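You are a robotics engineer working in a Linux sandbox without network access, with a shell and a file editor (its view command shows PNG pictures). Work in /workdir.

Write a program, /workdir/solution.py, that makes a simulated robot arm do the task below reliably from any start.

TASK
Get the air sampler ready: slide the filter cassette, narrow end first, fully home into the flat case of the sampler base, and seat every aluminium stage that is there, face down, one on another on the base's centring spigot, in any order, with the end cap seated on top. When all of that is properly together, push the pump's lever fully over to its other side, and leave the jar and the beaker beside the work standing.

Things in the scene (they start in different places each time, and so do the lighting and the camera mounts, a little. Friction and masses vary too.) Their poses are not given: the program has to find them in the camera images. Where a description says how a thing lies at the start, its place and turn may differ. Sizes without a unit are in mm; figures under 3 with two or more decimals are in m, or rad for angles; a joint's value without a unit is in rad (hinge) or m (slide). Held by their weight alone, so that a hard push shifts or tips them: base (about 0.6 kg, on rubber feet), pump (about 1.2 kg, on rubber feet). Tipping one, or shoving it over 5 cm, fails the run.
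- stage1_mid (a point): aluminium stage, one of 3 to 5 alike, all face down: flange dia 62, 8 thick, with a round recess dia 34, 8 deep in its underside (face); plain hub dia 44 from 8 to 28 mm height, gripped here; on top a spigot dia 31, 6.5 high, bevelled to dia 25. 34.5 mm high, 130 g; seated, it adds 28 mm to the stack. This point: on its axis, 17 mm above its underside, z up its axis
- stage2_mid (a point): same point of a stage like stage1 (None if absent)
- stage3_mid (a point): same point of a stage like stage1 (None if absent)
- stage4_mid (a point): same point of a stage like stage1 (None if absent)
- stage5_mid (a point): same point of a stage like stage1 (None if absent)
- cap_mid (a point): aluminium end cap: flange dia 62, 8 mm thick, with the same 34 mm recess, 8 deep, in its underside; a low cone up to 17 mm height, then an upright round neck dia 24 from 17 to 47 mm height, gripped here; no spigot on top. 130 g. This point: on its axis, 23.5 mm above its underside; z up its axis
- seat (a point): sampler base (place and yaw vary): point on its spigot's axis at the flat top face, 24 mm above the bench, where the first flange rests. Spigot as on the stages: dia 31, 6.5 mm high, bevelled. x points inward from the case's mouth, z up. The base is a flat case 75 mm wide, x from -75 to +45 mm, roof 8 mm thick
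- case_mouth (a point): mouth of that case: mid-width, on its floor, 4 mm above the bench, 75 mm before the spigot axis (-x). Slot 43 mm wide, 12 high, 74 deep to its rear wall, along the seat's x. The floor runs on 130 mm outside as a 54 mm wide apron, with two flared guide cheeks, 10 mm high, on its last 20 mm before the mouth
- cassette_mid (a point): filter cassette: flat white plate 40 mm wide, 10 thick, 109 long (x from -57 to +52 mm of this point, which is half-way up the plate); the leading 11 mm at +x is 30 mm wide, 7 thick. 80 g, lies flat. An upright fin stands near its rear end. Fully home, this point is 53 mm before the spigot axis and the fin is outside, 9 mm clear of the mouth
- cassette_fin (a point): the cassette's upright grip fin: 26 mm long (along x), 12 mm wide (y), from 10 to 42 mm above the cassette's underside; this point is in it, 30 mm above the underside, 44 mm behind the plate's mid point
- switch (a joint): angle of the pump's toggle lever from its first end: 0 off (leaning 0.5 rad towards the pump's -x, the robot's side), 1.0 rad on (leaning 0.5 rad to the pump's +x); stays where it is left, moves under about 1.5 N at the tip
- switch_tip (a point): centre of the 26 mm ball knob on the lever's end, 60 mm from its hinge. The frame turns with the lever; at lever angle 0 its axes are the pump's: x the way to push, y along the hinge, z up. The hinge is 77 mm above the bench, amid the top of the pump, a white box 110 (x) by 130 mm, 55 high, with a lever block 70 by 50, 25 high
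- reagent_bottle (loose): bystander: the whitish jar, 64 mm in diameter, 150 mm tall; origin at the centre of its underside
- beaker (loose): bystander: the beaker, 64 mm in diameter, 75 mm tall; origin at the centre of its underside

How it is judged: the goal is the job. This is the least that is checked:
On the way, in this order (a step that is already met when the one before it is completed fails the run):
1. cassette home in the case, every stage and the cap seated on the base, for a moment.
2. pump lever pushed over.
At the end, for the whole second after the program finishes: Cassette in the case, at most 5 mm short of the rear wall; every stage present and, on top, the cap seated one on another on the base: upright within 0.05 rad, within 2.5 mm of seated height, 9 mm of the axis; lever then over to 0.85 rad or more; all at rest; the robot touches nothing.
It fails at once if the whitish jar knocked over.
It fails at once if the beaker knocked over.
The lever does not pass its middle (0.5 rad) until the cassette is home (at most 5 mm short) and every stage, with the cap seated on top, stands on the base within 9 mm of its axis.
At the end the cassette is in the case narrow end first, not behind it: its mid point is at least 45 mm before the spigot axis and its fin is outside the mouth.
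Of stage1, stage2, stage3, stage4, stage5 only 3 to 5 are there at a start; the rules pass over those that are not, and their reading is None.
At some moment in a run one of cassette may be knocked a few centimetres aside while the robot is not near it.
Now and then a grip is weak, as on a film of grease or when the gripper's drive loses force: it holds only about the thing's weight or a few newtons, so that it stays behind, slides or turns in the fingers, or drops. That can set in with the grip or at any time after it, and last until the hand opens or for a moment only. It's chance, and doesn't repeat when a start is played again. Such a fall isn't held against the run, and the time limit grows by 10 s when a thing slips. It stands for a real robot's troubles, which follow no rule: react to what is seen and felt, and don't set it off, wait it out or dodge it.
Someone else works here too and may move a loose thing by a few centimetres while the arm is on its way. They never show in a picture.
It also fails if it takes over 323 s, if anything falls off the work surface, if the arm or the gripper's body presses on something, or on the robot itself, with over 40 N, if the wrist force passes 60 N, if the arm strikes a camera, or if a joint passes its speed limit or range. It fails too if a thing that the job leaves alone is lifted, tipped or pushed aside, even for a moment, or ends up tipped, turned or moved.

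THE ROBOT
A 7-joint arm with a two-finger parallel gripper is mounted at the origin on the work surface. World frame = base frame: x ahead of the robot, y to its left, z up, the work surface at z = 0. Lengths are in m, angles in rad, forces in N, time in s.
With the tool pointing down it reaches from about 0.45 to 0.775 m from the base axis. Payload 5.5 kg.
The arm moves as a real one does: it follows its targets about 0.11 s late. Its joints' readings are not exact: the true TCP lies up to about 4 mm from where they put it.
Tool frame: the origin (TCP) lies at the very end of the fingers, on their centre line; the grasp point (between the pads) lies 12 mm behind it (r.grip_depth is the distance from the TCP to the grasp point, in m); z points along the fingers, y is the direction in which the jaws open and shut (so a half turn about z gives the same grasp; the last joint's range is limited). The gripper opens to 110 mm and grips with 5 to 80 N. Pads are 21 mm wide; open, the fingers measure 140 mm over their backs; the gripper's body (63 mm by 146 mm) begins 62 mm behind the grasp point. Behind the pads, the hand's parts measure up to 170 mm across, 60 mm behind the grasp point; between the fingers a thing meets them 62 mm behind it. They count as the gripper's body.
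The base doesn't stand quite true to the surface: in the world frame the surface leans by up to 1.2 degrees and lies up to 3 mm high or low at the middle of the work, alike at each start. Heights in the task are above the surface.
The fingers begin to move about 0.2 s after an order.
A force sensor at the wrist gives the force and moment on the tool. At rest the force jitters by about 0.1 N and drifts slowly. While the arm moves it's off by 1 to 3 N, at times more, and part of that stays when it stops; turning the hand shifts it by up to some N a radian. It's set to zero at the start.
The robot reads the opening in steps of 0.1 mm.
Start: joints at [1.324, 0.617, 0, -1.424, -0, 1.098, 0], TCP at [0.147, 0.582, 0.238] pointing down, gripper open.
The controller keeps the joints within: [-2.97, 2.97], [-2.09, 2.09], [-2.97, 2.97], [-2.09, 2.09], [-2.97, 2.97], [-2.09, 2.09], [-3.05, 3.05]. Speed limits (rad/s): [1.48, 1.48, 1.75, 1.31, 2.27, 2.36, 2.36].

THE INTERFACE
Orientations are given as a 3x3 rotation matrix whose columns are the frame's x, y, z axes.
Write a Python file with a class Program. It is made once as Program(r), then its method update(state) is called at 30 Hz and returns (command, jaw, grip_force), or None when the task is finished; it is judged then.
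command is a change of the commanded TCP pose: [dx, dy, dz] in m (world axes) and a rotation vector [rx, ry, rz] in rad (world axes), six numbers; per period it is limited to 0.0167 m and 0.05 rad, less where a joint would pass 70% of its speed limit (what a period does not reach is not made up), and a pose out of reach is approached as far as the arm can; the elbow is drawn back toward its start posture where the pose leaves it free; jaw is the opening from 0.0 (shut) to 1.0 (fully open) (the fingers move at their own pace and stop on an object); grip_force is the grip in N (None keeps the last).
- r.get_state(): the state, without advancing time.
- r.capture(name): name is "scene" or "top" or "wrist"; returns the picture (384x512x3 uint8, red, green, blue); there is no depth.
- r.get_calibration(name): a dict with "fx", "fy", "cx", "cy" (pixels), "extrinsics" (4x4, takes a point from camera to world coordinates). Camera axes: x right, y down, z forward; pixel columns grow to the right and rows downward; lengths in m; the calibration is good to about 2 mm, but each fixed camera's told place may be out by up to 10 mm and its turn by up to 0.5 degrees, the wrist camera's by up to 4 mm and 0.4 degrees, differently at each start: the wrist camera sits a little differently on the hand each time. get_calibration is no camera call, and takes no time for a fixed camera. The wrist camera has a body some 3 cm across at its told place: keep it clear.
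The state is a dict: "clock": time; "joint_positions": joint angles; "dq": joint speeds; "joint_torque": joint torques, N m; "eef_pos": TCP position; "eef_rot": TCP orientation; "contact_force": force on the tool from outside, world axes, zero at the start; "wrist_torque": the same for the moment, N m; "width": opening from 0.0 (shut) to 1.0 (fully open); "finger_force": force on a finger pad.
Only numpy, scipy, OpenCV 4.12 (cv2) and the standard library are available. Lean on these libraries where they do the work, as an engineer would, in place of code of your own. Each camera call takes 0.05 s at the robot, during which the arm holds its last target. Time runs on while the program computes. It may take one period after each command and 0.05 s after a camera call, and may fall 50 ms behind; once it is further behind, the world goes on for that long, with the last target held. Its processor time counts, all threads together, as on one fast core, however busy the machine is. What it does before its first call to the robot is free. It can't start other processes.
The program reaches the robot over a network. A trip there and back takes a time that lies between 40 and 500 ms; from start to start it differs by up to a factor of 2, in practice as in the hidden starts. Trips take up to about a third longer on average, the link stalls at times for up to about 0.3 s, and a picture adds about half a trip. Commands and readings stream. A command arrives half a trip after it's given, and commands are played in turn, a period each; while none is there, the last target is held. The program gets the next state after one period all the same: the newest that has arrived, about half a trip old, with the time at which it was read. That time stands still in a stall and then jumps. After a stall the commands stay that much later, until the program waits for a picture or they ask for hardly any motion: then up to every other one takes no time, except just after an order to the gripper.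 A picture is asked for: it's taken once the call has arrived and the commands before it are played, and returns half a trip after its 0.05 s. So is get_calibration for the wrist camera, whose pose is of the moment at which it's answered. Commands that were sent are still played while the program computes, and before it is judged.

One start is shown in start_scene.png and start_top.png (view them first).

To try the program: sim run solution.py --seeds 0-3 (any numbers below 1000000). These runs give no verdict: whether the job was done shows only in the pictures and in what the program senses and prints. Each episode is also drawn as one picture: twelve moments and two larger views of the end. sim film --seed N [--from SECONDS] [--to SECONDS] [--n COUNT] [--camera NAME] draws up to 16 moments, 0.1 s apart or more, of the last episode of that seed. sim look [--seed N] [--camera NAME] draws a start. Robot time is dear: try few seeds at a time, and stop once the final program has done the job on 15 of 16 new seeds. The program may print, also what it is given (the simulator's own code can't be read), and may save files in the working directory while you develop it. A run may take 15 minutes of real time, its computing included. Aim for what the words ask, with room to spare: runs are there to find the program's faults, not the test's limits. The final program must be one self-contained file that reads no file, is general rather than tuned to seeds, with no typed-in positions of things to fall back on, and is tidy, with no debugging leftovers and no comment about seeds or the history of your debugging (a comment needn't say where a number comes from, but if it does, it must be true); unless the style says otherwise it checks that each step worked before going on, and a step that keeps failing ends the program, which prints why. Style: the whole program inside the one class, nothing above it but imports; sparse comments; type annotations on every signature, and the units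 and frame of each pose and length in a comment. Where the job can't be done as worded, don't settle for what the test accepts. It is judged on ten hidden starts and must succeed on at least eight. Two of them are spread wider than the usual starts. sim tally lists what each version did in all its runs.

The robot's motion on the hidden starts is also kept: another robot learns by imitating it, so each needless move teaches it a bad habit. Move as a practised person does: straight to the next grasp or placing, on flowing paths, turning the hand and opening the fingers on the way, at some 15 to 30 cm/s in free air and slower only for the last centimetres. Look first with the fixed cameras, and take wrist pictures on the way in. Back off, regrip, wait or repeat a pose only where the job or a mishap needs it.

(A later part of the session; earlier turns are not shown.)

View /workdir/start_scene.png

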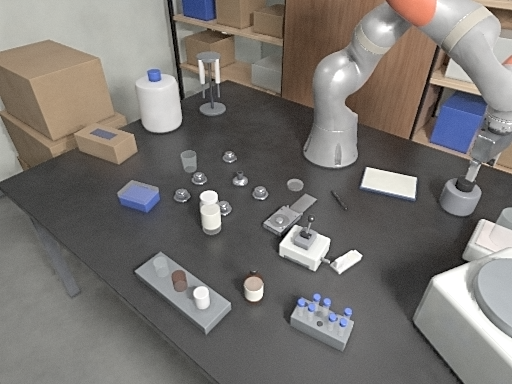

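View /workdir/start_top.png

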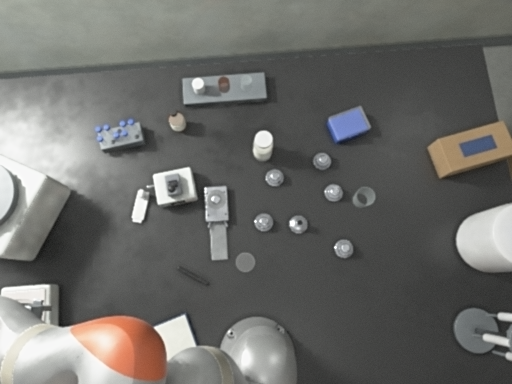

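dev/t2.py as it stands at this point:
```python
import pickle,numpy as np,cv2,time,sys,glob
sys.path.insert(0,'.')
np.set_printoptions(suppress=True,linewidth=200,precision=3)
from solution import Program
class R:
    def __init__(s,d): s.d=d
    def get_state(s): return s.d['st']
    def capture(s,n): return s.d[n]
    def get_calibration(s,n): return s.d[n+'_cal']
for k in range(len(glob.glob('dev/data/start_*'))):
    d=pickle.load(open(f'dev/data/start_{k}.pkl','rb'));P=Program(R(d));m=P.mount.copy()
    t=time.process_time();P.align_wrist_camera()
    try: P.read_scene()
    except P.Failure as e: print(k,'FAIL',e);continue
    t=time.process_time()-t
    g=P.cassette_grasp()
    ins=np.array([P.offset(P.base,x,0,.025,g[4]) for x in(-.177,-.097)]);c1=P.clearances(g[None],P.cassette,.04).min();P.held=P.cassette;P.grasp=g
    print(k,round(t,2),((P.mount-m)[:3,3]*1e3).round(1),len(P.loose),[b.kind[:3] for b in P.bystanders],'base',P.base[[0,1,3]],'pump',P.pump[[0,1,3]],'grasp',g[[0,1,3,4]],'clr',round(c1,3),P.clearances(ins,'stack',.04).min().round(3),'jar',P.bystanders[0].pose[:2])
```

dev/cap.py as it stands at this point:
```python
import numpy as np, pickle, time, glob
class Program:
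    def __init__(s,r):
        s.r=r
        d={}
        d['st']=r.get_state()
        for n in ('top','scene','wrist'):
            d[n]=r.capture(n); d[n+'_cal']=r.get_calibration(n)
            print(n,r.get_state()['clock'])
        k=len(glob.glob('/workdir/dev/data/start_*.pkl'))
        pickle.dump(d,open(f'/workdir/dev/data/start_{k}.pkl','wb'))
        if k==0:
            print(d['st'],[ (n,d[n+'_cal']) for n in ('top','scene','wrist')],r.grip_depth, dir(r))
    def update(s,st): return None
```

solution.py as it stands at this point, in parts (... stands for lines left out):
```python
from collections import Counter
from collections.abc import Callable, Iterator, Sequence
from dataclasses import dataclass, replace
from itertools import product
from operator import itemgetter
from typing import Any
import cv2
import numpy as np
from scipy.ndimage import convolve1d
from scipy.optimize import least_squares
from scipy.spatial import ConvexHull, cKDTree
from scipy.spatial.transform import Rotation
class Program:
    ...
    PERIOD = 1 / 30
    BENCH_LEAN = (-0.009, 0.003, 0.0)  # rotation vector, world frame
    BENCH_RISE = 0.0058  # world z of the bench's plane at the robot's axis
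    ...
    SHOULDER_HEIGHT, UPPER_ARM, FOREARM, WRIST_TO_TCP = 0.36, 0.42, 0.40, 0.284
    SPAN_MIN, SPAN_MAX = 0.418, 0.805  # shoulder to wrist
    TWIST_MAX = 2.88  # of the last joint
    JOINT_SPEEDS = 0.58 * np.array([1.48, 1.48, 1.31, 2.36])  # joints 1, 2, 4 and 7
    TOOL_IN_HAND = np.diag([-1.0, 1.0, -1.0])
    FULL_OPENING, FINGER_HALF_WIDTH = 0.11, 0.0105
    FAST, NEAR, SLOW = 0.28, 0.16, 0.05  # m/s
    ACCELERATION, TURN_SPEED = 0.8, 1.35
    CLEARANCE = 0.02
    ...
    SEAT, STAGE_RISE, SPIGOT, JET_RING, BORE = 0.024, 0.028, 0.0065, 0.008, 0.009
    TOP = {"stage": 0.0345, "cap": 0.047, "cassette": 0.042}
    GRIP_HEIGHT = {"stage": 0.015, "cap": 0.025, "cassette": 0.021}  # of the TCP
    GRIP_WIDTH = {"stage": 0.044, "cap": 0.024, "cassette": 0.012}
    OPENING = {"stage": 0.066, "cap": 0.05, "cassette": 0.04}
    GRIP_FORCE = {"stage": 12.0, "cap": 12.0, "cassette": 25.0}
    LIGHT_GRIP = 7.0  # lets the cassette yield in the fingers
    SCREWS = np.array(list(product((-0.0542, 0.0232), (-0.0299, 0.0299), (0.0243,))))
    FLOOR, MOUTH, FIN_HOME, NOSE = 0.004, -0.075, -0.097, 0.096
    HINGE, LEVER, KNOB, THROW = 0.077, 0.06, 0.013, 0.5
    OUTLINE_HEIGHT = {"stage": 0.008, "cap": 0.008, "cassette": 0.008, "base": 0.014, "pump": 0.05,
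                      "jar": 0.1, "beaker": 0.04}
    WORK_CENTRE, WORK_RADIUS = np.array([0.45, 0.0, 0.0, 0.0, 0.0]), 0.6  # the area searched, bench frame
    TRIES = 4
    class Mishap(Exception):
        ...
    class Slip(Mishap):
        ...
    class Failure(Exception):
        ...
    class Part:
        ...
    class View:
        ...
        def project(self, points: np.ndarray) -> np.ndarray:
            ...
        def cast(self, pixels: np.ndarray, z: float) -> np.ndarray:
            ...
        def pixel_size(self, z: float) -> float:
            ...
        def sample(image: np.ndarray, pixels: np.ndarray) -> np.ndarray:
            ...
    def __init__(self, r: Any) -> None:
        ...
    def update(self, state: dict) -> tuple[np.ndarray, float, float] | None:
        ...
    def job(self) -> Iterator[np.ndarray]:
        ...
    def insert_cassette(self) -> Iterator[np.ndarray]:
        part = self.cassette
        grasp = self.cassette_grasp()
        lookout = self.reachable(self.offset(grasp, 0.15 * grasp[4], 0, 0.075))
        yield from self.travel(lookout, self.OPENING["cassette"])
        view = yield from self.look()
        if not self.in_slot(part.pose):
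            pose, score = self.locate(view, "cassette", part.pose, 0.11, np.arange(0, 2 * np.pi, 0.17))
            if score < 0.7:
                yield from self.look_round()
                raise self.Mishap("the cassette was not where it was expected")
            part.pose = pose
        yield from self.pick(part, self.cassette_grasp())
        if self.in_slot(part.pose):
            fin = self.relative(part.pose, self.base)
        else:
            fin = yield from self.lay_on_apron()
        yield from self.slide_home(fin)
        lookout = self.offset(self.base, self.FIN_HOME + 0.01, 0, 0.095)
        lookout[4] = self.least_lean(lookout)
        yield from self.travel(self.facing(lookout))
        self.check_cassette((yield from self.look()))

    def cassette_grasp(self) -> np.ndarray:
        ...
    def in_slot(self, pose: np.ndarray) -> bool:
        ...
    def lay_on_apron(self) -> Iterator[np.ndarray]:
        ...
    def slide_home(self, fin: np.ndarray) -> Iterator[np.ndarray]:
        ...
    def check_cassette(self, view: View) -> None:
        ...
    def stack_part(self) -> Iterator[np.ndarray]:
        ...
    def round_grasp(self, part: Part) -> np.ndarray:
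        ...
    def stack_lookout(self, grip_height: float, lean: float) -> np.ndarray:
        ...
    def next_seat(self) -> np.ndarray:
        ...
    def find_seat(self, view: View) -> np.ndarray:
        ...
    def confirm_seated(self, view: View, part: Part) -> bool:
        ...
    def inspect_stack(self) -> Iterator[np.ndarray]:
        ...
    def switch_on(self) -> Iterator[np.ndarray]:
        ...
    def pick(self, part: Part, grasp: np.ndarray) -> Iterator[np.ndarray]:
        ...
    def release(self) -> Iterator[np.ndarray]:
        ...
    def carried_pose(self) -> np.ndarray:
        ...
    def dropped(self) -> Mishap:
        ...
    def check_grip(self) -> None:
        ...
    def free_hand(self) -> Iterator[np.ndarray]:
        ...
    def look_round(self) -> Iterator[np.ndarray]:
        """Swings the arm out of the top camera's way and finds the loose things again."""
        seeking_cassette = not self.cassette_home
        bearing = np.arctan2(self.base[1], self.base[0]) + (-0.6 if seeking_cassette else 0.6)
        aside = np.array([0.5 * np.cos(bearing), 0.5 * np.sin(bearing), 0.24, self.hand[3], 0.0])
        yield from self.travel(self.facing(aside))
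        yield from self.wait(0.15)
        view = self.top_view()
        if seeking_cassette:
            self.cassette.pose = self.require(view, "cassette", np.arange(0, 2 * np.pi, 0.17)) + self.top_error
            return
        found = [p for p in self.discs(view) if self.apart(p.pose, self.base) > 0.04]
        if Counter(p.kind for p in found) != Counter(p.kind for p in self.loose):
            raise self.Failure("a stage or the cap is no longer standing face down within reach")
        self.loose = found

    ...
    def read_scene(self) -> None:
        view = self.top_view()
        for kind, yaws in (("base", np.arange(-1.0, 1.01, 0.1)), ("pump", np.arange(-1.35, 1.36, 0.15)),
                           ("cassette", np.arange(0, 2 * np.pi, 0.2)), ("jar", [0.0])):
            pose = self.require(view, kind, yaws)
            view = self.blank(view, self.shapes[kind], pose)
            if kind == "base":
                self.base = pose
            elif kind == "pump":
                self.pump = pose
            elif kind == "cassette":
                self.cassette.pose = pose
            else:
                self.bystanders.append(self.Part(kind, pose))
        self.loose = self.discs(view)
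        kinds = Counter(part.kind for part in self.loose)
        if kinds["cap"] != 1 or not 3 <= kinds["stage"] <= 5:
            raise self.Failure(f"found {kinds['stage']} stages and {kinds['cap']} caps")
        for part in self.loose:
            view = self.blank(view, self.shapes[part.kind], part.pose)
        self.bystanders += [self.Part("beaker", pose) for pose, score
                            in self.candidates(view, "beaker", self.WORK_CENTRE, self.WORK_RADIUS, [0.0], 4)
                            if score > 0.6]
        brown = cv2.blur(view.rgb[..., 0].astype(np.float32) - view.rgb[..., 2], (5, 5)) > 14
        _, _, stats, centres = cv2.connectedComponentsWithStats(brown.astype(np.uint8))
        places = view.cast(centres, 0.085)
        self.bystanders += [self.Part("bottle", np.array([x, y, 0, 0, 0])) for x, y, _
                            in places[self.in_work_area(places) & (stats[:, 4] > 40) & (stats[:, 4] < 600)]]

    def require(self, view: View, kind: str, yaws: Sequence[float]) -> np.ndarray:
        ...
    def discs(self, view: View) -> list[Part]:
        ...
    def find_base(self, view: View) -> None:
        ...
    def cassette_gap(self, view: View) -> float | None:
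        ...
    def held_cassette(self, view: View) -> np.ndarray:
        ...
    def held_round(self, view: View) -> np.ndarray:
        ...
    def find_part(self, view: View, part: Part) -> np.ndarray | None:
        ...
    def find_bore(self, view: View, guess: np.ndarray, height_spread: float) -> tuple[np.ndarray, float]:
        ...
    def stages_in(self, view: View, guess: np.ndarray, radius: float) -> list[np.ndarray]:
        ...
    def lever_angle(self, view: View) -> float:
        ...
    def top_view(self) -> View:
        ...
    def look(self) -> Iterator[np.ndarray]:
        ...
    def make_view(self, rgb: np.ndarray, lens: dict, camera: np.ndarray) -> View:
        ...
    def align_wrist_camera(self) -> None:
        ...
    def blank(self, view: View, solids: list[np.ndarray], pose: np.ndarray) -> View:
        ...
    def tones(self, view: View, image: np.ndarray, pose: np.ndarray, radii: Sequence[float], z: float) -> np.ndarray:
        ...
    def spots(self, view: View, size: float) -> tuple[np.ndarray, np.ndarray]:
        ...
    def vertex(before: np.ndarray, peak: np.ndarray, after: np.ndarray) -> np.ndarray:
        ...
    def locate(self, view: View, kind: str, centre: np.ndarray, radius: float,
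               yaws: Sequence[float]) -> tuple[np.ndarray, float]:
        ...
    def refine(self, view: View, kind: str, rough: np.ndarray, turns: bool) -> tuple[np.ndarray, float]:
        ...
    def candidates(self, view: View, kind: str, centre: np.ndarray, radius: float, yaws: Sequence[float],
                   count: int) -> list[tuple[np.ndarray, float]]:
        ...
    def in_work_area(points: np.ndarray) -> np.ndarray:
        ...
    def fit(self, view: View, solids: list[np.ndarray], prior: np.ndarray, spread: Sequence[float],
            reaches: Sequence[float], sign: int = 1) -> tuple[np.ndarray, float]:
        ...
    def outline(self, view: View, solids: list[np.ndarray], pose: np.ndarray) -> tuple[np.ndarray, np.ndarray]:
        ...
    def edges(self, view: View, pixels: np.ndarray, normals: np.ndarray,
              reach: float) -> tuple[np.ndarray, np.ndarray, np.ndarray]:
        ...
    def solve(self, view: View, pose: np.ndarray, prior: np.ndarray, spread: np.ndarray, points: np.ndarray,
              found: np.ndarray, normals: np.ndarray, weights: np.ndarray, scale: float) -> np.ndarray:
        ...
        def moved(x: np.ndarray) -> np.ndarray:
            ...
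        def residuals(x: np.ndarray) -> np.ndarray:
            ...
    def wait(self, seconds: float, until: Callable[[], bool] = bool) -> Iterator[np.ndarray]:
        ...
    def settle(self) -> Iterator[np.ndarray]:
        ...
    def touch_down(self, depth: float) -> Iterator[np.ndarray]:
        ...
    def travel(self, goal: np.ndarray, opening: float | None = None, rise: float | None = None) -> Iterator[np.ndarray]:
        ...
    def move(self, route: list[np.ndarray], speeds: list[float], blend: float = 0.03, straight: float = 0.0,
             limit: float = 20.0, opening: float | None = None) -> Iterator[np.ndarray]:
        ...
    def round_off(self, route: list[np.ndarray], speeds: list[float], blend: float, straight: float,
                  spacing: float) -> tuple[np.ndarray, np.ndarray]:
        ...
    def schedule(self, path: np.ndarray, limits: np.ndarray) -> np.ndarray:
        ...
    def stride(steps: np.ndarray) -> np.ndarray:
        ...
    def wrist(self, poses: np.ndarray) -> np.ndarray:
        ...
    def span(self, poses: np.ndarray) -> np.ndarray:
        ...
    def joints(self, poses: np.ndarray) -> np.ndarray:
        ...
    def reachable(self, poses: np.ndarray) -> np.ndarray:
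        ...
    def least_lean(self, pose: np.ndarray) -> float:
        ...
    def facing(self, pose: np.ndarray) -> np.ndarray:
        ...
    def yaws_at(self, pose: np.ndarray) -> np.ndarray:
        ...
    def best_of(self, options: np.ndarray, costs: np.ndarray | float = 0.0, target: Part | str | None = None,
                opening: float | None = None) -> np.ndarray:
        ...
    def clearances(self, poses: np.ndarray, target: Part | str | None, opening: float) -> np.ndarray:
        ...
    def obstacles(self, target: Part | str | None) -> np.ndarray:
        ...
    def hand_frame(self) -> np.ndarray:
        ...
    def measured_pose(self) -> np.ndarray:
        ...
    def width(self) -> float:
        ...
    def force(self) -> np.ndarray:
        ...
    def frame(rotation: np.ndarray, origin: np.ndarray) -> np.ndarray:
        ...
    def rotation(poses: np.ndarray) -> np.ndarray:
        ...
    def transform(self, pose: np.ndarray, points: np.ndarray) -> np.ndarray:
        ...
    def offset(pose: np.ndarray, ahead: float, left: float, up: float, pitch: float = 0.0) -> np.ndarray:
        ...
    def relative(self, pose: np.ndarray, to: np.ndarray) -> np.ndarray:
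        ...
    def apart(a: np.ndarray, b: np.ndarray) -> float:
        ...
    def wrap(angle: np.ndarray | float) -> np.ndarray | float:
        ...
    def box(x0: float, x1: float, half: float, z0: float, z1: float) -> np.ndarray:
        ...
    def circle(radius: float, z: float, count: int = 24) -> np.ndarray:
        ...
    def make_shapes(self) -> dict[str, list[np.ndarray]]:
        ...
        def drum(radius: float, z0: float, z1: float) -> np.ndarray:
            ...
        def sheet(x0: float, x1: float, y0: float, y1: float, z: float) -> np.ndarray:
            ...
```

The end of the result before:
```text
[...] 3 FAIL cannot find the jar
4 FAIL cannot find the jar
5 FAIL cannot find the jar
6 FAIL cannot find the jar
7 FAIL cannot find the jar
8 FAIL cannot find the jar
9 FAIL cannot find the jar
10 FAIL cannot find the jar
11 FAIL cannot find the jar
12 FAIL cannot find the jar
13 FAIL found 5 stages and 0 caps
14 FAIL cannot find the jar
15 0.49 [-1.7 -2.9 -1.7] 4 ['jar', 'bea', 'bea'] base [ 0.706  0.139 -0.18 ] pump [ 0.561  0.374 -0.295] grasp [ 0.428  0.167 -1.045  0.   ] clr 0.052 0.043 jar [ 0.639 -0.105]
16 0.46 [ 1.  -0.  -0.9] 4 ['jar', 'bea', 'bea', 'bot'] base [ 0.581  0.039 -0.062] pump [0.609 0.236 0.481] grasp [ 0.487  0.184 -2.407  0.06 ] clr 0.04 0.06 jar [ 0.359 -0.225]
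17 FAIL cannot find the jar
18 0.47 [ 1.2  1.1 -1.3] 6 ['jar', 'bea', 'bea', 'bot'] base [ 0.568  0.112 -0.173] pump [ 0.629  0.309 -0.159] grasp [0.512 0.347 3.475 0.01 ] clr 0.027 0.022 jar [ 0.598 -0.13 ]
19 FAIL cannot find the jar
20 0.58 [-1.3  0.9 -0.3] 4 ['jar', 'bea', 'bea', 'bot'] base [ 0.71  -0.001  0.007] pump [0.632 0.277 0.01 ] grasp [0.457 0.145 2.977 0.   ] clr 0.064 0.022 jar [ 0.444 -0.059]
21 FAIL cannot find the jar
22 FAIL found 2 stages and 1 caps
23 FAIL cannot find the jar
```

```bash
cd /workdir; python3 - <<'E'
s=open('solution.py').read()
a=s.index('        for kind, yaws in (("base"');b=s.index('        self.loose = self.discs(view)')
s=s[:a]+'''        self.base = self.require(view, "base", np.arange(-1.0, 1.01, 0.1))
        view = self.blank(view, self.shapes["base"], self.base)
        self.pump = self.require(view, "pump", np.arange(-1.35, 1.36, 0.15))
        view = self.blank(view, self.shapes["pump"], self.pump)
        self.cassette.pose = self.require(view, "cassette", self.ALL_YAWS)
        view = self.blank(view, self.shapes["cassette"], self.cassette.pose)
        jars = [(score * np.median(self.tones(view, view.grey, pose, (0.01, 0.02), 0.15)), pose) for pose, score
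                in self.candidates(view, "jar", self.WORK_CENTRE, self.WORK_RADIUS, [0.0], 14) if score > 0.45]
        if not jars:
            raise self.Failure("cannot find the jar")
        self.bystanders = [self.Part("jar", max(jars, key=itemgetter(0))[1])]
        view = self.blank(view, self.shapes["jar"], self.bystanders[0].pose)
'''+s[b:]
s=s.replace("np.arange(0, 2 * np.pi, 0.17)","self.ALL_YAWS").replace("    TRIES = 4","    ALL_YAWS = np.linspace(-np.pi, np.pi, 32, endpoint=False)\n    TRIES = 4")
open('solution.py','w').write(s)
E
OMP_NUM_THREADS=1 python3 dev/t2.py
```

```text
0 1.21 [ 0.9  2.1 -0.5] 6 ['jar', 'bea', 'bea', 'bot'] base [ 0.618  0.123 -0.204] pump [0.51  0.465 0.647] grasp [0.358 0.285 2.508 0.   ] clr 0.075 0.056 jar [ 0.712 -0.105]
1 FAIL found 6 stages and 1 caps
2 0.49 [ 0.5 -1.8  0.2] 6 ['jar', 'bea', 'bot'] base [0.508 0.087 0.179] pump [ 0.633  0.26  -0.317] grasp [ 0.378  0.35  -0.602  0.3  ] clr 0.082 0.049 jar [ 0.653 -0.061]
3 0.5 [1.9 0.9 1.9] 6 ['jar', 'bea', 'bot'] base [ 0.579  0.126 -0.175] pump [ 0.574  0.3   -0.676] grasp [0.429 0.315 1.736 0.   ] clr 0.016 0.042 jar [ 0.662 -0.255]
4 0.51 [-2.1  1.   4.2] 4 ['jar', 'bea', 'bea', 'bot'] base [ 0.687  0.006 -0.18 ] pump [0.553 0.426 0.163] grasp [0.561 0.189 3.177 0.   ] clr 0.069 0.047 jar [ 0.677 -0.112]
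5 0.51 [-3.9  1.6  3.1] 6 ['jar', 'bea', 'bot'] base [ 0.716 -0.011 -0.09 ] pump [ 0.628  0.24  -0.289] grasp [0.343 0.304 0.324 0.   ] clr 0.147 0.034 jar [ 0.69  -0.143]
6 FAIL found 6 stages and 1 caps
7 0.52 [-1.   1.8 -1.7] 6 ['jar', 'bea', 'bea', 'bot'] base [ 0.56  -0.071 -0.049] pump [0.603 0.29  0.058] grasp [0.4   0.297 0.615 0.13 ] clr 0.056 0.036 jar [ 0.676 -0.138]
8 0.52 [-0.1 -1.1  0.5] 5 ['jar', 'bea', 'bot'] base [0.627 0.022 0.105] pump [ 0.633  0.222 -0.579] grasp [0.47  0.265 0.376 0.   ] clr 0.038 0.073 jar [ 0.706 -0.095]
9 0.52 [2.1 1.7 2.6] 4 ['jar', 'bea', 'bea', 'bot'] base [ 0.691  0.078 -0.193] pump [ 0.603  0.36  -0.121] grasp [0.418 0.07  1.647 0.   ] clr 0.018 0.072 jar [ 0.615 -0.233]
10 0.53 [-1.1  2.2  0.5] 5 ['jar', 'bea', 'bea', 'bot'] base [0.615 0.085 0.106] pump [0.607 0.368 0.127] grasp [ 0.429  0.27  -0.084  0.   ] clr 0.073 0.03 jar [ 0.704 -0.074]
11 0.5 [ 1.1 -1.8  2.9] 4 ['jar', 'bea', 'bot'] base [ 0.658  0.133 -0.149] pump [0.555 0.391 0.323] grasp [ 0.405  0.28  -0.158  0.   ] clr 0.048 0.072 jar [ 0.624 -0.114]
12 FAIL found 2 stages and 1 caps
13 0.52 [-1.   2.6 -0.4] 6 ['jar', 'bea', 'bea', 'bot'] base [ 0.616  0.052 -0.098] pump [ 0.585  0.326 -0.441] grasp [ 0.436  0.237 -0.242  0.   ] clr 0.039 0.034 jar [ 0.717 -0.018]
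14 0.5 [0.6 1.6 0.6] 6 ['jar', 'bea', 'bot'] base [ 0.644 -0.048  0.146] pump [ 0.59   0.332 -0.098] grasp [ 0.448  0.237 -0.991  0.   ] clr 0.039 0.055 jar [ 0.691 -0.153]
15 0.48 [-1.7 -2.9 -1.7] 4 ['jar', 'bea', 'bea'] base [ 0.706  0.139 -0.18 ] pump [ 0.561  0.374 -0.295] grasp [ 0.428  0.167 -1.042  0.   ] clr 0.052 0.043 jar [ 0.639 -0.105]
16 0.5 [ 1.  -0.  -0.9] 5 ['jar', 'bea', 'bot'] base [ 0.581  0.039 -0.062] pump [0.609 0.236 0.481] grasp [ 0.487  0.184 -2.404  0.06 ] clr 0.04 0.06 jar [ 0.703 -0.114]
17 FAIL found 6 stages and 1 caps
18 0.47 [ 1.2  1.1 -1.3] 6 ['jar', 'bea', 'bea', 'bot'] base [ 0.568  0.112 -0.173] pump [ 0.629  0.309 -0.159] grasp [0.512 0.347 3.475 0.01 ] clr 0.027 0.022 jar [ 0.598 -0.13 ]
19 0.48 [ 0.1 -1.7  1.7] 6 ['jar', 'bea', 'bea', 'bot'] base [ 0.569  0.119 -0.176] pump [ 0.629  0.367 -0.038] grasp [0.335 0.328 0.922 0.   ] clr 0.142 0.022 jar [ 0.615 -0.052]
20 0.51 [-1.3  0.9 -0.3] 5 ['jar', 'bea', 'bea', 'bot'] base [ 0.71  -0.001  0.007] pump [0.632 0.277 0.01 ] grasp [0.457 0.144 2.975 0.   ] clr 0.064 0.011 jar [ 0.669 -0.128]
21 0.51 [-2.4  0.7  0.1] 5 ['jar', 'bea', 'bea', 'bot'] base [ 0.587  0.086 -0.139] pump [ 0.523  0.453 -0.093] grasp [ 0.482  0.318 -1.589  0.   ] clr 0.039 0.034 jar [ 0.649 -0.066]
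22 0.58 [-0.2  0.8 -2.2] 4 ['jar', 'bea', 'bot'] base [ 0.532  0.004 -0.168] pump [0.465 0.456 0.28 ] grasp [0.516 0.124 1.491 0.24 ] clr 0.057 0.052 jar [ 0.616 -0.092]
23 0.6 [0.3 1.1 2.3] 4 ['jar', 'bea', 'bea', 'bot'] base [0.685 0.037 0.054] pump [0.587 0.237 0.269] grasp [0.433 0.123 2.649 0.   ] clr 0.018 0.042 jar [ 0.614 -0.181]
```

```bash
cd /workdir; sim run dev/cap.py --seeds 24-63 | tail -1; cat > dev/t3.py <<'E'
exec(open('dev/t2.py').read().split('for k in')[0])
rows=[];ims=[]
for k in range(len(glob.glob('dev/data/start_*'))):
    d=pickle.load(open(f'dev/data/start_{k}.pkl','rb'));P=Program(R(d))
    def discs(view):
        for i,(pose,score) in enumerate(P.candidates(view,"stage",P.WORK_CENTRE,P.WORK_RADIUS,[0.0],14)):
            if score<.55: continue
            metal=P.tones(view,view.grey,pose,(0.008,0.014,0.02,0.025),0.01);bench=np.median(P.tones(view,view.grey,pose,(0.04,),0.0))
            r,b=(P.tones(view,view.rgb[...,c].astype('f4'),pose,(0.005,0.012,.02),0.01) for c in(0,2))
            bore=P.tones(view,view.grey,pose,(.003,),.047).mean()
            rows.append((k,i,*pose[:2],score,metal.mean()/bench,metal.std()/metal.mean(),(r-b).mean(),np.percentile(r-b,80),bore/metal.mean()))
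        raise P.Failure
    P.discs=discs
    try:P.read_scene()
    except P.Failure as e:
        if str(e):print(k,e)
A=np.array(rows)
bot=(A[:,2]>.74)&(A[:,3]>.08);dish=(np.hypot(A[:,2],A[:,3])<.39)&(A[:,3]>-.1);st=~bot&~dish&(A[:,4]>.76)
for n,m in(('bottle',bot),('dish',dish),('parts',st),('rest',~bot&~dish&~st)):
    print(n,m.sum());print(np.percentile(A[m][:,1:],[0,2,50,98,100],axis=0))
print(A[st][np.argsort(A[st][:,4])[:6]]);print(A[st][np.argsort(A[st][:,6])[:6]]);print(np.sort(A[st][:,9])[55:72]);print(np.sort(np.hypot(A[st][:,2],A[st][:,3]))[[0,1,2,3,-3,-2,-1]])
E
OMP_NUM_THREADS=1 python3 dev/t3.py
```

```text
40 run
bottle 60
[[ 4.     0.765  0.092  0.552  1.268  0.059 11.784 14.988  0.925]
 [ 4.     0.767  0.098  0.633  1.346  0.084 13.849 17.443  0.928]
 [ 5.     0.804  0.17   0.832  1.954  0.147 22.385 27.598  0.991]
 [ 7.     0.838  0.234  0.884  2.414  0.206 33.777 41.614  1.067]
 [ 7.     0.844  0.244  0.926  2.488  0.219 38.575 49.397  1.072]]
dish 40
[[ 4.     0.279 -0.025  0.595  1.375  0.013 -4.353 -4.004  0.984]
 [ 4.     0.288 -0.021  0.617  1.398  0.013 -4.323 -4.001  0.984]
 [ 6.     0.313  0.04   0.688  1.532  0.016 -0.865 -0.773  0.991]
 [ 7.     0.366  0.103  0.74   1.756  0.02   2.55   2.89   1.002]
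 [ 7.     0.369  0.108  0.752  1.91   0.02   3.07   3.143  1.005]]
parts 326
[[  0.      0.289  -0.495   0.777   1.802   0.011 -12.145 -11.659   0.241]
 [  0.      0.326  -0.474   0.93    2.01    0.077 -11.383 -10.559   0.306]
 [  2.      0.48   -0.248   0.964   2.403   0.133  -4.603  -4.      1.105]
 [  5.      0.655  -0.041   0.974   2.867   0.321   1.714   2.188   1.189]
 [  7.      0.762  -0.01    0.977   3.141   0.358   3.737   4.208   1.239]]
rest 49
[[ 5.     0.331 -0.509  0.556  1.142  0.017 -7.648 -4.597  0.75 ]
 [ 5.96   0.458 -0.507  0.556  1.175  0.145 -5.819 -3.693  0.838]
 [ 7.     0.543 -0.437  0.617  1.294  0.22  -2.575 -1.06   0.926]
 [10.     0.665 -0.139  0.662  1.613  0.295  1.522  1.917  1.024]
 [10.     0.692 -0.1    0.703  2.     0.333  2.558  3.488  1.26 ]]
[[43.     5.     0.762 -0.04   0.777  2.865  0.011  0.111  0.217  1.004]
 [12.     3.     0.653 -0.24   0.786  3.035  0.013 -0.504 -0.134  0.999]
 [59.     5.     0.748 -0.152  0.811  2.657  0.013  0.93   1.     1.   ]
 [25.     5.     0.712 -0.255  0.821  2.99   0.014 -0.446 -0.006  1.006]
 [14.     5.     0.655 -0.258  0.906  1.802  0.324 -6.256 -4.777  0.305]
 [43.     3.     0.525 -0.075  0.92   2.212  0.17   0.475  0.938  1.104]]
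[[43.     5.     0.762 -0.04   0.777  2.865  0.011  0.111  0.217  1.004]
 [12.     3.     0.653 -0.24   0.786  3.035  0.013 -0.504 -0.134  0.999]
 [59.     5.     0.748 -0.152  0.811  2.657  0.013  0.93   1.     1.   ]
 [25.     5.     0.712 -0.255  0.821  2.99   0.014 -0.446 -0.006  1.006]
 [63.     0.     0.385 -0.279  0.968  2.182  0.06  -7.748 -6.832  1.082]
 [ 7.     0.     0.489 -0.465  0.964  2.258  0.067 -3.938 -3.213  1.075]]
[0.386 0.387 0.387 0.4   0.401 0.401 0.417 0.426 0.435 0.999 1.    1.004 1.006 1.028 1.029 1.035 1.039]
[0.419 0.42  0.421 0.422 0.757 0.763 0.764]
```

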